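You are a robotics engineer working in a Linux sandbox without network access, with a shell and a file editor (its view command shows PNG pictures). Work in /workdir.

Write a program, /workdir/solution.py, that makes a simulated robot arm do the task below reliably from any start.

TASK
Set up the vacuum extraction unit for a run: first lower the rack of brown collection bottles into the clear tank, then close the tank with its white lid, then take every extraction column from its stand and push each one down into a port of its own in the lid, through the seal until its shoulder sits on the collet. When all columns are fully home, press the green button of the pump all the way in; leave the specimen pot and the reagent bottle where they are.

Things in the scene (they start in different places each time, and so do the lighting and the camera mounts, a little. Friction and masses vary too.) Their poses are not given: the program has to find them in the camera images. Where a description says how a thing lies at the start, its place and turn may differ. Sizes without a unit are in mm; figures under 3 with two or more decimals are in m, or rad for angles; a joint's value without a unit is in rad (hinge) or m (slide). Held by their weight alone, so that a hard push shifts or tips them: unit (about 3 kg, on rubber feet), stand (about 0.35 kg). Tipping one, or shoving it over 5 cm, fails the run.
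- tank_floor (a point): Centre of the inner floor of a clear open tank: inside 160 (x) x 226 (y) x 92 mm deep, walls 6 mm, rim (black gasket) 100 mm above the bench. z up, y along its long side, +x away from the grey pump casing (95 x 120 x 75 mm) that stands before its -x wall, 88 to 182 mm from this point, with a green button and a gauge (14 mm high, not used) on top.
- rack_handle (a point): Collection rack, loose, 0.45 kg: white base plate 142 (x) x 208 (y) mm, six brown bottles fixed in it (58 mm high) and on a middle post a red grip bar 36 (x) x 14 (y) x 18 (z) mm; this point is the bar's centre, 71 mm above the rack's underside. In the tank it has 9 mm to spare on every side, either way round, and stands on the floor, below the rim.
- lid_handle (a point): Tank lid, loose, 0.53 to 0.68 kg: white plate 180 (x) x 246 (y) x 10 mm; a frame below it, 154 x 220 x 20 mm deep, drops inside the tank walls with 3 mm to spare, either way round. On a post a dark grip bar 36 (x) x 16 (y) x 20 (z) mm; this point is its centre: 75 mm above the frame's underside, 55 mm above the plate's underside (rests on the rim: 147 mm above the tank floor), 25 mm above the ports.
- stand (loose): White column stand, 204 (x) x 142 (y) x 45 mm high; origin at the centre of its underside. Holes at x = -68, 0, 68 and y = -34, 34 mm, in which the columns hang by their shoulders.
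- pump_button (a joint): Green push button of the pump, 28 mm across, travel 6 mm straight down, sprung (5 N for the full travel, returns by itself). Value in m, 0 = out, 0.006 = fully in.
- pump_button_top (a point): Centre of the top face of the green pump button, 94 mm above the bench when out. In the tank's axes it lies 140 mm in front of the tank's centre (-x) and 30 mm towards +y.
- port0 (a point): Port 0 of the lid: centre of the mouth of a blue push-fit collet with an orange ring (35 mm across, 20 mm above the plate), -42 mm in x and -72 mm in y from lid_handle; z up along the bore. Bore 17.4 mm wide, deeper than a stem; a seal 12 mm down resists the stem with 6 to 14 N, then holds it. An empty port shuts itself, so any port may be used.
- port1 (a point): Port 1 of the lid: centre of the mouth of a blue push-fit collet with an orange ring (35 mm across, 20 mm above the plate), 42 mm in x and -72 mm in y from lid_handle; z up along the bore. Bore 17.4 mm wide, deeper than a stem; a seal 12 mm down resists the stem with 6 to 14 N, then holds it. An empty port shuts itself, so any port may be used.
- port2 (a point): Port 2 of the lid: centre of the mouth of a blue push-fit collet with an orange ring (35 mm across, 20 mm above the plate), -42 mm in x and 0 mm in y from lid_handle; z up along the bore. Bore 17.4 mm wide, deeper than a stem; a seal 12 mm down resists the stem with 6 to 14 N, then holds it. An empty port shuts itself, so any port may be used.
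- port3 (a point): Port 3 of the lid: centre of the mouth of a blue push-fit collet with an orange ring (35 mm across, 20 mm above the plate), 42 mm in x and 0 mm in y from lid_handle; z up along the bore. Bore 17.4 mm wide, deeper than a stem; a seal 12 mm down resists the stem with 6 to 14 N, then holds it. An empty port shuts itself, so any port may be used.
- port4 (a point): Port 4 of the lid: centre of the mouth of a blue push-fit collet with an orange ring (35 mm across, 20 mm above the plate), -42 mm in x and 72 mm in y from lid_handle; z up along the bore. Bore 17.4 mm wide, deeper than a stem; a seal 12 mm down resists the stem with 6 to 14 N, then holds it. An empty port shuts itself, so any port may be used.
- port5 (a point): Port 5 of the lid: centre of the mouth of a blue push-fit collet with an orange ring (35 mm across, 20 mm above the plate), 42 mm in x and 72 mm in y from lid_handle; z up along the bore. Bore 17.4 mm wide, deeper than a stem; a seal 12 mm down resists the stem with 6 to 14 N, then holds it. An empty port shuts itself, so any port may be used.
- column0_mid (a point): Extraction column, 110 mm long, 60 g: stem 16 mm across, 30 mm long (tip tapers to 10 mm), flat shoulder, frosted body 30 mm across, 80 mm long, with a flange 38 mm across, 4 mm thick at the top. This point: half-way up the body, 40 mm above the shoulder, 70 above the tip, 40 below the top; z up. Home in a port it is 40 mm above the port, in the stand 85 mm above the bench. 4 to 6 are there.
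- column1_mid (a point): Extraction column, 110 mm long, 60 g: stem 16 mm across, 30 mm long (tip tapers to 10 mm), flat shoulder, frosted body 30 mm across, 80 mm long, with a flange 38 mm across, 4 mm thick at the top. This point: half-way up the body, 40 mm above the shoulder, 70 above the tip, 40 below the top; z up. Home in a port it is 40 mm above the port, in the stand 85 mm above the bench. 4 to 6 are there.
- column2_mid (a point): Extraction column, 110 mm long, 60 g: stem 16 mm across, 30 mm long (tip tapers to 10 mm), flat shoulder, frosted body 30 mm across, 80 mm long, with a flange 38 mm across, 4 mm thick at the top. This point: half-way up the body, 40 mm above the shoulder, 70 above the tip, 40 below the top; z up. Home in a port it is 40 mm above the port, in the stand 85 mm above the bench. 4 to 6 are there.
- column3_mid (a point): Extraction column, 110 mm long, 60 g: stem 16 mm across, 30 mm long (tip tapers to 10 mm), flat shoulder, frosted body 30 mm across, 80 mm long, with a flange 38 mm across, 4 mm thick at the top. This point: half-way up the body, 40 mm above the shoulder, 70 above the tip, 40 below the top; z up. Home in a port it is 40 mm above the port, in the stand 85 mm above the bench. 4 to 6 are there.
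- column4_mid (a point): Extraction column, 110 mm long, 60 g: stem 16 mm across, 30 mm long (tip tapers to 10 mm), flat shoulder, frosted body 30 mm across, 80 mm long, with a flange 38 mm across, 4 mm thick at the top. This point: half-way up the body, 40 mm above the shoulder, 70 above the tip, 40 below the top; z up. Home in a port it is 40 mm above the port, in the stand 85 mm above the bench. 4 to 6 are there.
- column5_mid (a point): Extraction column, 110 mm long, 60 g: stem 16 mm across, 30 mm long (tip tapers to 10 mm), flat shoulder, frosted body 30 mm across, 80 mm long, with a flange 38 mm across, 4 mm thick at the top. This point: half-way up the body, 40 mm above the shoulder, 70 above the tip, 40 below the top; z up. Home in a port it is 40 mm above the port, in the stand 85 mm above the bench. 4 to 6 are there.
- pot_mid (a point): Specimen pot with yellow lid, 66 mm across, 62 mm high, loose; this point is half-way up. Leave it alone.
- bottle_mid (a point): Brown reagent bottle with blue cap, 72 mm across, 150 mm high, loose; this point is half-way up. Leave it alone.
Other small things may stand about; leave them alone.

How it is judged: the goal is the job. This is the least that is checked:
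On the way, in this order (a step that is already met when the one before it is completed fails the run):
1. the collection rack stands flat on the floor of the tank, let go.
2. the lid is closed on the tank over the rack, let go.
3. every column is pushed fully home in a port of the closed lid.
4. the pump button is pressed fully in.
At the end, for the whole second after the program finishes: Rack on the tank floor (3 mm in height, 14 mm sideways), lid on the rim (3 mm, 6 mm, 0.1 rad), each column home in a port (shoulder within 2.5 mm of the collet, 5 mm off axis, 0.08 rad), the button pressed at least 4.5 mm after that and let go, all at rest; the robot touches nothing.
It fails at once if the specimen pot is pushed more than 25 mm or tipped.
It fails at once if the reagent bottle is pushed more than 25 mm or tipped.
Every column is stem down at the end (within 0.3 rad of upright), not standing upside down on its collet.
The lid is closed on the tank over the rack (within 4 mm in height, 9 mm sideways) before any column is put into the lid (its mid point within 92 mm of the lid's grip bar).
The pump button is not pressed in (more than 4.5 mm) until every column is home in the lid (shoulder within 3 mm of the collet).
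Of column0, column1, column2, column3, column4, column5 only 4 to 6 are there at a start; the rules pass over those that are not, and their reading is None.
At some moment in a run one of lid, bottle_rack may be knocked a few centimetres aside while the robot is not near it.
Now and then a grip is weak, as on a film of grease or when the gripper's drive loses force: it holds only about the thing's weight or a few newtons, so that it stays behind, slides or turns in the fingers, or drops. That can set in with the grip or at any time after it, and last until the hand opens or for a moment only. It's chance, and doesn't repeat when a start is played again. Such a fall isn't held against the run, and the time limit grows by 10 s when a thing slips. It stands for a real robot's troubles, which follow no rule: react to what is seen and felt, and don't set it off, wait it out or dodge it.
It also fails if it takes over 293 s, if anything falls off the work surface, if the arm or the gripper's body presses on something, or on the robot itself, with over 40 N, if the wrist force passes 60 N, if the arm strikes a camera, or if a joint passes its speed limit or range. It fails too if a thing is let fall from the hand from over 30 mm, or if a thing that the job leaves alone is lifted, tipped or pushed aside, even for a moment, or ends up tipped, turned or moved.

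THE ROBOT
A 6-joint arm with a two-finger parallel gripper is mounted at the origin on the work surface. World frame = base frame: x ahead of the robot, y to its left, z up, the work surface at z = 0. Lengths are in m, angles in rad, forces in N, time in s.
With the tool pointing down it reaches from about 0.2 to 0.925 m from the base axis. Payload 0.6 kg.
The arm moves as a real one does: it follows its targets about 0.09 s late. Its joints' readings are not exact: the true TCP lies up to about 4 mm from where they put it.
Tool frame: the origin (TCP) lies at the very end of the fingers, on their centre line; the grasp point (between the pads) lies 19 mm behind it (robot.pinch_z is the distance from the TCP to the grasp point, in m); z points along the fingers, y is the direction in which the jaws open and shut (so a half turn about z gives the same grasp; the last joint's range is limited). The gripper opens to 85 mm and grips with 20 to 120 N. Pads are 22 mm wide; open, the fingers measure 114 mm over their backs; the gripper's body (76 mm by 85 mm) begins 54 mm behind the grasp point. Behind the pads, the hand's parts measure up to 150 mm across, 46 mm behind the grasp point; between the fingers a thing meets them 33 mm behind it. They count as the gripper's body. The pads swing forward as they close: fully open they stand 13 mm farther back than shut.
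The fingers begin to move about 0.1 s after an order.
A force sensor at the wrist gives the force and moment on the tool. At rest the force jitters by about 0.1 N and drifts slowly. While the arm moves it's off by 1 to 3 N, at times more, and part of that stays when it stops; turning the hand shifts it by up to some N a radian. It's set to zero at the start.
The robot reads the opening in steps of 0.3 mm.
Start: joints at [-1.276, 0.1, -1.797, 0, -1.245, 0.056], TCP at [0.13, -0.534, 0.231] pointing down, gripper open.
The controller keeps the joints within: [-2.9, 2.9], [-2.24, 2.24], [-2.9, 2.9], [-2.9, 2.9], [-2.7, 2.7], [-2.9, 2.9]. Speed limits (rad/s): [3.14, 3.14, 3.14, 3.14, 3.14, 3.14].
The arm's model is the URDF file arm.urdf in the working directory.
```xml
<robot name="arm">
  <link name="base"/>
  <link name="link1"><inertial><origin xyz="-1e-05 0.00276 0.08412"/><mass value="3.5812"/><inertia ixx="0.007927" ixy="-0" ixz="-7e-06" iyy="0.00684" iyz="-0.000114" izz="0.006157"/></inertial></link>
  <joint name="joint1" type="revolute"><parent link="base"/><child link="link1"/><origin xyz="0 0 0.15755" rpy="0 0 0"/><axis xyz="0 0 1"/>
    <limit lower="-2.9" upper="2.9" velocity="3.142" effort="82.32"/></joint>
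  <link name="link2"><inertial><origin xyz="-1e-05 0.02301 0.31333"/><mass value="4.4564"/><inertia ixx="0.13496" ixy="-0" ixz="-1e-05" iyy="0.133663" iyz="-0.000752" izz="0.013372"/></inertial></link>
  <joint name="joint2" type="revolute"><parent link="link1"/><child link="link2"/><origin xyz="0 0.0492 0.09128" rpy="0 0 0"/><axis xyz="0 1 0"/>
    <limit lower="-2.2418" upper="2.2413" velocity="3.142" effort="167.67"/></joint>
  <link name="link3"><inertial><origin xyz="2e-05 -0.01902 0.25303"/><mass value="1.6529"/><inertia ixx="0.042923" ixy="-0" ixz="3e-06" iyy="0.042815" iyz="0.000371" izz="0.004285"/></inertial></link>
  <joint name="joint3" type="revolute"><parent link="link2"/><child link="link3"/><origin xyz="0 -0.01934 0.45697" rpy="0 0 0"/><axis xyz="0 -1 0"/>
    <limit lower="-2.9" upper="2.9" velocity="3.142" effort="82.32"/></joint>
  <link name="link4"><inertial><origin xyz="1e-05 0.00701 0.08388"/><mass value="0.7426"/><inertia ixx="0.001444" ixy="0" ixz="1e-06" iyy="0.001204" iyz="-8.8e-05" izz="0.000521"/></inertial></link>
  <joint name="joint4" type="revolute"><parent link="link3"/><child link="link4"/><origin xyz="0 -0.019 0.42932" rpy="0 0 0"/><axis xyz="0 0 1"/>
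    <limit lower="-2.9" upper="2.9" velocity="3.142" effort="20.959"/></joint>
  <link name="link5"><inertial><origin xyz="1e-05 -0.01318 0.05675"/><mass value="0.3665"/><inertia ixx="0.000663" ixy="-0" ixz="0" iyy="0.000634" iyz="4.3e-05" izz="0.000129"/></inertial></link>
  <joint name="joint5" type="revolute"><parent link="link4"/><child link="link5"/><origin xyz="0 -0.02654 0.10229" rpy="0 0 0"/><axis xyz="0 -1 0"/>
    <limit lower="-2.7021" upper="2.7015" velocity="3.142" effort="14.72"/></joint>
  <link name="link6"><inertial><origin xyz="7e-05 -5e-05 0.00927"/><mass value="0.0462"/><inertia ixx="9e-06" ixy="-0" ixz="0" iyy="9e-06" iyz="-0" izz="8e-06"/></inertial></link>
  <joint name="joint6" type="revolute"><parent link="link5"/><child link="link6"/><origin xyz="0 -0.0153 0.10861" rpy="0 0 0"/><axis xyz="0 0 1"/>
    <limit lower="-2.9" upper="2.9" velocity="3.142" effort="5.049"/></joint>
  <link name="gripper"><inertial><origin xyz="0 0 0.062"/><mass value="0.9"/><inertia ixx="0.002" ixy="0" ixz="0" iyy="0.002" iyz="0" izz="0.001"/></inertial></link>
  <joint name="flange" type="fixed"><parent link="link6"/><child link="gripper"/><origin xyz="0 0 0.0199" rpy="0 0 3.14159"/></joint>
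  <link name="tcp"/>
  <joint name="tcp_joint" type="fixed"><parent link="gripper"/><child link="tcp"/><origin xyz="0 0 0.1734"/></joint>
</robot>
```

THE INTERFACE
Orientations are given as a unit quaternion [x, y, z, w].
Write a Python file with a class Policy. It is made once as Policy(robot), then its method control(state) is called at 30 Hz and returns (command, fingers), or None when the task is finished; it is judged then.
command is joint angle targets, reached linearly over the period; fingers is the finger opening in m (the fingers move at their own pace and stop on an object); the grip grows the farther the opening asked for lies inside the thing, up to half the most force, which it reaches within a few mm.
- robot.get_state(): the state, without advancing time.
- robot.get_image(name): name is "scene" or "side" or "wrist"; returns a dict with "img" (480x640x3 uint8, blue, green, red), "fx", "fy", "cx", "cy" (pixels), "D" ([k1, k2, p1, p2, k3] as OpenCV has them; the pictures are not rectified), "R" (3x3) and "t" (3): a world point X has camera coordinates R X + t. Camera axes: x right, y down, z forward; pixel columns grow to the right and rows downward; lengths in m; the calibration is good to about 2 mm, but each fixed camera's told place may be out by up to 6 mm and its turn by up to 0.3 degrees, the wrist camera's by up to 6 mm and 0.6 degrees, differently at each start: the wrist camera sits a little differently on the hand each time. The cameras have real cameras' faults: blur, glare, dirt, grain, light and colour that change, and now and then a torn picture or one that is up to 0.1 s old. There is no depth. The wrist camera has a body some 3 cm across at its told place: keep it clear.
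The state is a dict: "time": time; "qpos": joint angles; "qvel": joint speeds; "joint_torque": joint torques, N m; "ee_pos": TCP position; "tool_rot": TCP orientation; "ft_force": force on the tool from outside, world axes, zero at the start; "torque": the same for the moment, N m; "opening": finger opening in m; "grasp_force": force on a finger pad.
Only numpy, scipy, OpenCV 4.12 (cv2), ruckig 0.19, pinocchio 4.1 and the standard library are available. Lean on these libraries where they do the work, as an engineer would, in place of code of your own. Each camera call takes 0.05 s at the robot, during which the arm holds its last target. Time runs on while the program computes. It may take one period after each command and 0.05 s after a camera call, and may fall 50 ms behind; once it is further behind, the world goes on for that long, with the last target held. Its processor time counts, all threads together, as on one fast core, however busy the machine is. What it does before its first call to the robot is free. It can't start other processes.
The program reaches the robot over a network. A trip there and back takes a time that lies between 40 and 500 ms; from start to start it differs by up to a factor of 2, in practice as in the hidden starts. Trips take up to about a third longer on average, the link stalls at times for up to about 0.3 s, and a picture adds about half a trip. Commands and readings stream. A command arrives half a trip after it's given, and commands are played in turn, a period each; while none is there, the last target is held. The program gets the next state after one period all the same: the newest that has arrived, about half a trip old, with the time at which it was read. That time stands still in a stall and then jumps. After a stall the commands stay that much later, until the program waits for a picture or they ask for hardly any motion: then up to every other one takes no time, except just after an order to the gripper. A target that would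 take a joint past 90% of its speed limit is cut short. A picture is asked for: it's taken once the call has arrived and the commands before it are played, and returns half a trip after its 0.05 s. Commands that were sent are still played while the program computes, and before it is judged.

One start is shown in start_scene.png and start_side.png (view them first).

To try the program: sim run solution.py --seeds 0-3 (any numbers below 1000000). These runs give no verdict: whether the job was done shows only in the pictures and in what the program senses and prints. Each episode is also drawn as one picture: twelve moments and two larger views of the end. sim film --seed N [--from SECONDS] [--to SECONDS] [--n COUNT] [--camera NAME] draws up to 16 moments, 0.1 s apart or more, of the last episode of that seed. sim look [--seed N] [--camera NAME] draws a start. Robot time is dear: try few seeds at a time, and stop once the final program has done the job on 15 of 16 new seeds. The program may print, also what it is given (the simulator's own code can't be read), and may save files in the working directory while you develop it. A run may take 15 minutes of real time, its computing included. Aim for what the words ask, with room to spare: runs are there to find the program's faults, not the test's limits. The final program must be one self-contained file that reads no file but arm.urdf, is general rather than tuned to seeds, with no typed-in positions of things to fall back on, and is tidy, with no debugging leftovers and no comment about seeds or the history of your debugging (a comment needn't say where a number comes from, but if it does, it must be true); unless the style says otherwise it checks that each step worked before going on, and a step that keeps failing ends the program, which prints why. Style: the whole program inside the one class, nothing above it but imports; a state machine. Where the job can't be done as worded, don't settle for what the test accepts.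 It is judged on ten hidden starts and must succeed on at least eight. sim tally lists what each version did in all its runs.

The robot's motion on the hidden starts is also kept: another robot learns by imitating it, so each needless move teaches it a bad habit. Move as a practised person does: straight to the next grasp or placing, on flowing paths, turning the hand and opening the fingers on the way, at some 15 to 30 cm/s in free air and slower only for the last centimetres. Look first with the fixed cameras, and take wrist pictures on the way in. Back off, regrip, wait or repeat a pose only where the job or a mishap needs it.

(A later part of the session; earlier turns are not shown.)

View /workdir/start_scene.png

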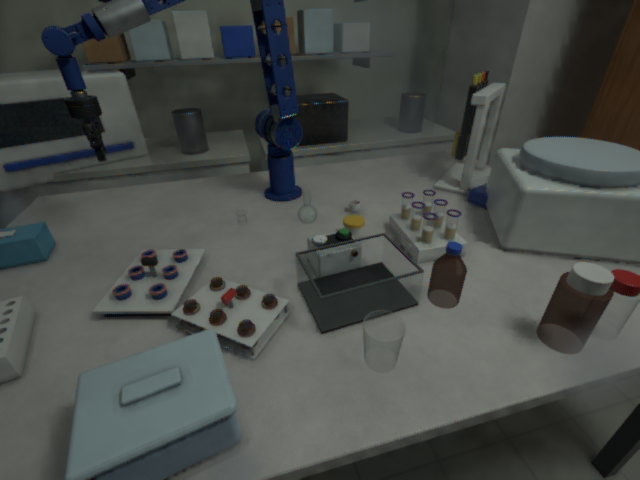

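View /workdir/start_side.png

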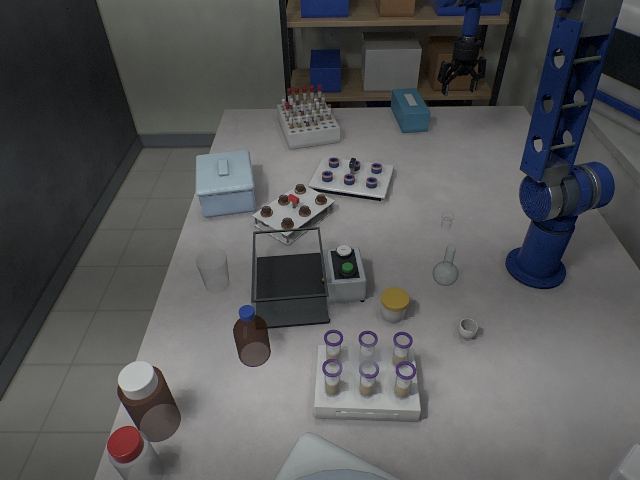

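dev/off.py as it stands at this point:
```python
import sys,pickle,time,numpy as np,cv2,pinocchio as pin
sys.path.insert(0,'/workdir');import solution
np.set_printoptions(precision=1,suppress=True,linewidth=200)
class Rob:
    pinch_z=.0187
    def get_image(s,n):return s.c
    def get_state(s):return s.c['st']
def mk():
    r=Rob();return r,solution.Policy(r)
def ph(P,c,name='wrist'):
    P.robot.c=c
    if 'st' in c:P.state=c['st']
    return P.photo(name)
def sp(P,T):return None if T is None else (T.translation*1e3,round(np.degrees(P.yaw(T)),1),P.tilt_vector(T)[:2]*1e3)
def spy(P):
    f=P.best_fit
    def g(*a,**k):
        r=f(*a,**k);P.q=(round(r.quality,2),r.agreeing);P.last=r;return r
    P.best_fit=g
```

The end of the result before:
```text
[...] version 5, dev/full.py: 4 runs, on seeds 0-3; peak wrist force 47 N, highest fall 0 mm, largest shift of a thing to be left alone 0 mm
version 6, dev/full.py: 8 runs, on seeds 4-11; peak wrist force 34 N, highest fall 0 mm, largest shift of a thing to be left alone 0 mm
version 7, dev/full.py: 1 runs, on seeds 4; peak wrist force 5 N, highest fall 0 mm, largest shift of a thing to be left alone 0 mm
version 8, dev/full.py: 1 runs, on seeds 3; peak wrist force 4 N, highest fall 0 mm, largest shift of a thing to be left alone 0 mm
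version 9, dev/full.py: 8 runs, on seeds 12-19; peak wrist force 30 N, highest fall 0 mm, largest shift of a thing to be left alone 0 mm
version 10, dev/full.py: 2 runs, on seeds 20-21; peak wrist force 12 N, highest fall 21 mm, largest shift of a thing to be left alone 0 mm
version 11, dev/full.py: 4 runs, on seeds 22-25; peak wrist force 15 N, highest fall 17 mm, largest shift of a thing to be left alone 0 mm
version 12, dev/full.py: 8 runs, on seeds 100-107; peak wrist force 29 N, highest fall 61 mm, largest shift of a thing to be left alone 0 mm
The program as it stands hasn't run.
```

```bash
cd /workdir && cat > dev/m1.py <<'E'
from off import *
ims=[]
for sd,idx in ((106,None),(100,None),(17,None)):
    d=pickle.load(open(f'data/r{sd}.pkl','rb'))['pics'];r,P=mk()
    print([(i,c['tag'][:8]+c['tag'][-4:]) for i,c in enumerate(d)])
    for i in(2,3):P.calibrate_wrist(ph(P,d[i]))
    for t in ('check_load','survey_stand','align_column') if sd!=100 else ('align_load2','check_load2','align_column2'):
        L=[i for i,c in enumerate(d) if c['tag']==t.strip('2')]
        if not L:ims.append(ims[0]*0);continue
        i=L[-1 if t[-1]=='2' else 0]
        v=ph(P,d[i]);im=np.uint8(np.clip(v.image,0,1.15)**.75*228)
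        cv2.drawContours(im,cv2.findContours(v.hidden,cv2.RETR_LIST,cv2.CHAIN_APPROX_SIMPLE)[0],-1,(0,0,255),1)
        for x in(0,.01,.02,.03):
            u=P.project(v,P.apply(v.hand,np.array([[x,-.045,-.073],[x,.045,-.073]])));cv2.line(im,*np.int32(u).tolist(),(0,255,0),1)
        ims.append(im)
    print(P.told_mount.inverse())
cv2.imwrite('pics/a.png',np.vstack([np.hstack(ims[i:i+3]) for i in range(0,len(ims),3)]))
E
PYTHONPATH=dev python3 dev/m1.py; cat dev/last.txt | grep -v FILE
```

View /workdir/pics/a.png

```text
seed 100: ran (66.96 s, 0.68 s of it while the program computed)
  peaks (forces smoothed over 0.04 s; joint_speed as a share of its limit): {'wrist_N': 29.36, 'joint_speed': 0.56}
  printed:
    17.8 Trying placing the lid again: it caught on the rim.
    58.1 Trying emptying the stand again: a column is still in it.
    Done: rack in, lid closed, 4 columns home, button pressed.
seed 101: ran (67.86 s, 0.41 s of it while the program computed)
  peaks (forces smoothed over 0.04 s; joint_speed as a share of its limit): {'wrist_N': 28.99, 'joint_speed': 0.55}
  printed:
    59.0 Trying column 4 again: it stood proud of its collet.
    Done: rack in, lid closed, 4 columns home, button pressed.
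seed 102: ran (72.65 s, 0.28 s of it while the program computed)
  peaks (forces smoothed over 0.04 s; joint_speed as a share of its limit): {'wrist_N': 24.98, 'joint_speed': 0.55}
  printed:
    64.2 Trying emptying the stand again: a column is still in it.
    Done: rack in, lid closed, 5 columns home, button pressed.
seed 103: ran (68.15 s, 0.38 s of it while the program computed)
  peaks (forces smoothed over 0.04 s; joint_speed as a share of its limit): {'wrist_N': 29.01, 'joint_speed': 0.56}
  printed:
    16.0 Trying carrying the lid again: it slipped out of the fingers.
    Done: rack in, lid closed, 4 columns home, button pressed.
seed 104: ran (80.06 s, 0.62 s of it while the program computed)
  peaks (forces smoothed over 0.04 s; joint_speed as a share of its limit): {'wrist_N': 21.73, 'joint_speed': 0.55}
  printed:
    5.7 Trying carrying the rack again: it slipped out of the fingers.
    19.1 Trying carrying the lid again: it slipped out of the fingers.
    Done: rack in, lid closed, 5 columns home, button pressed.
seed 105: ran (79.8 s, 0.33 s of it while the program computed)
  peaks (forces smoothed over 0.04 s; joint_speed as a share of its limit): {'wrist_N': 22.55, 'joint_speed': 0.55}
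  printed:
    70.3 Trying emptying the stand again: a column is still in it.
    Done: rack in, lid closed, 5 columns home, button pressed.
seed 106: ran (25.57 s, 0.16 s of it while the program computed)
  peaks (forces smoothed over 0.04 s; joint_speed as a share of its limit): {'wrist_N': 14.9, 'joint_speed': 0.34}
  printed:
    22.6 Trying counting the columns again: 3 were accounted for.
    23.0 Trying counting the columns again: 3 were accounted for.
    23.4 Trying counting the columns again: 3 were accounted for.
    23.7 Trying counting the columns again: 3 were accounted for.
    24.0 Stopped: counting the columns failed 5 times, last because 3 were accounted for.
seed 107: ran (74.48 s, 0.36 s of it while the program computed)
  peaks (forces smoothed over 0.04 s; joint_speed as a share of its limit): {'wrist_N': 21.39, 'joint_speed': 0.56}
  printed:
    19.0 Trying placing the lid again: it caught on the rim.
    64.9 Trying emptying the stand again: a column is still in it.
    Done: rack in, lid closed, 4 columns home, button pressed.
seed 100 drawn, picture: /workdir/pics/film_58_100.png
seed 101 drawn, picture: /workdir/pics/film_58_101.png
seed 102 drawn, picture: /workdir/pics/film_58_102.png
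seed 103 drawn, picture: /workdir/pics/film_58_103.png
seed 104 drawn, picture: /workdir/pics/film_58_104.png
seed 105 drawn, picture: /workdir/pics/film_58_105.png
seed 106 drawn, picture: /workdir/pics/film_58_106.png
seed 107 drawn, picture: /workdir/pics/film_58_107.png
8 run
Traceback (most recent call last):
  File "/workdir/dev/m1.py", line 1, in <module>
    from off import *
  File "/workdir/dev/off.py", line 1, in <module>
    import sys,pickle,time,numpy as np,cv2,pinocchio as pin
ModuleNotFoundError: No module named 'cv2'
```

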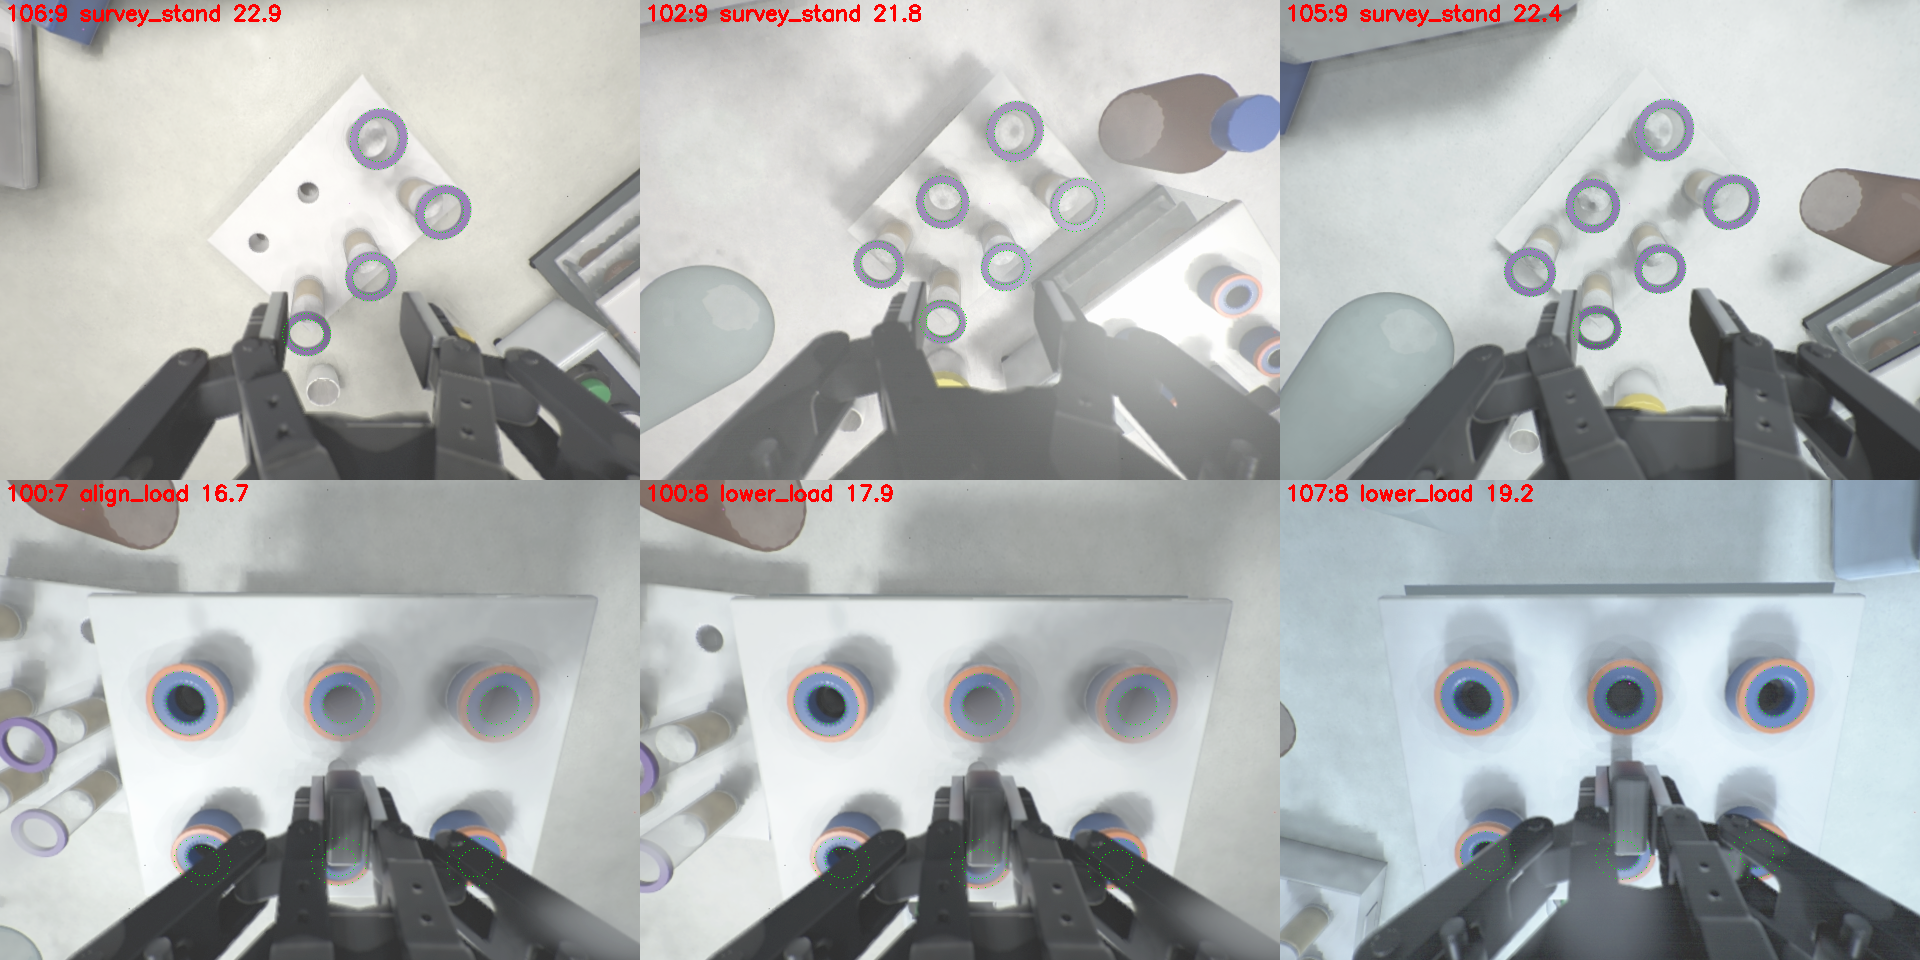

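```bash
cd /workdir && python3 dev/m1.py
```

View /workdir/pics/a.png

```text
[(0, 'surveyrvey'), (1, 'surveyrvey'), (2, 'surveyrvey'), (3, 'approachload'), (4, 'align_loload'), (5, 'check_loload'), (6, 'approachload'), (7, 'align_loload'), (8, 'check_loload'), (9, 'survey_stand'), (10, 'survey_stand'), (11, 'survey_stand'), (12, 'survey_stand'), (13, 'survey_stand')]
  R =
-0.000121482    -0.952997    -0.302981
           1 -2.45125e-05 -0.000323855
 0.000301206    -0.302981     0.952997
  p =  0.0777968 -0.0117997  -0.143732

[(0, 'surveyrvey'), (1, 'surveyrvey'), (2, 'surveyrvey'), (3, 'approachload'), (4, 'align_loload'), (5, 'check_loload'), (6, 'approachload'), (7, 'align_loload'), (8, 'lower_loload'), (9, 'align_loload'), (10, 'check_loload'), (11, 'survey_stand'), (12, 'align_column'), (13, 'align_column'), (14, 'align_column'), (15, 'align_column'), (16, 'approachtton'), (17, 'approachtton'), (18, 'survey_stand'), (19, 'approachtton')]
  R =
-0.000118061    -0.952996    -0.302984
           1 -2.14185e-05 -0.000322291
 0.000300652    -0.302984     0.952995
  p = 0.0777924 -0.011789 -0.143742

[(0, 'surveyrvey'), (1, 'surveyrvey'), (2, 'surveyrvey'), (3, 'approachload'), (4, 'align_loload'), (5, 'check_loload'), (6, 'approachload'), (7, 'align_loload'), (8, 'check_loload'), (9, 'survey_stand'), (10, 'align_column'), (11, 'check_column'), (12, 'align_column'), (13, 'align_column'), (14, 'align_column'), (15, 'align_column')]
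  R =
-0.000121678    -0.952996    -0.302983
           1 -2.51609e-05 -0.000322459
 0.000299679    -0.302983     0.952996
  p =  0.0777927 -0.0117865  -0.143743
```

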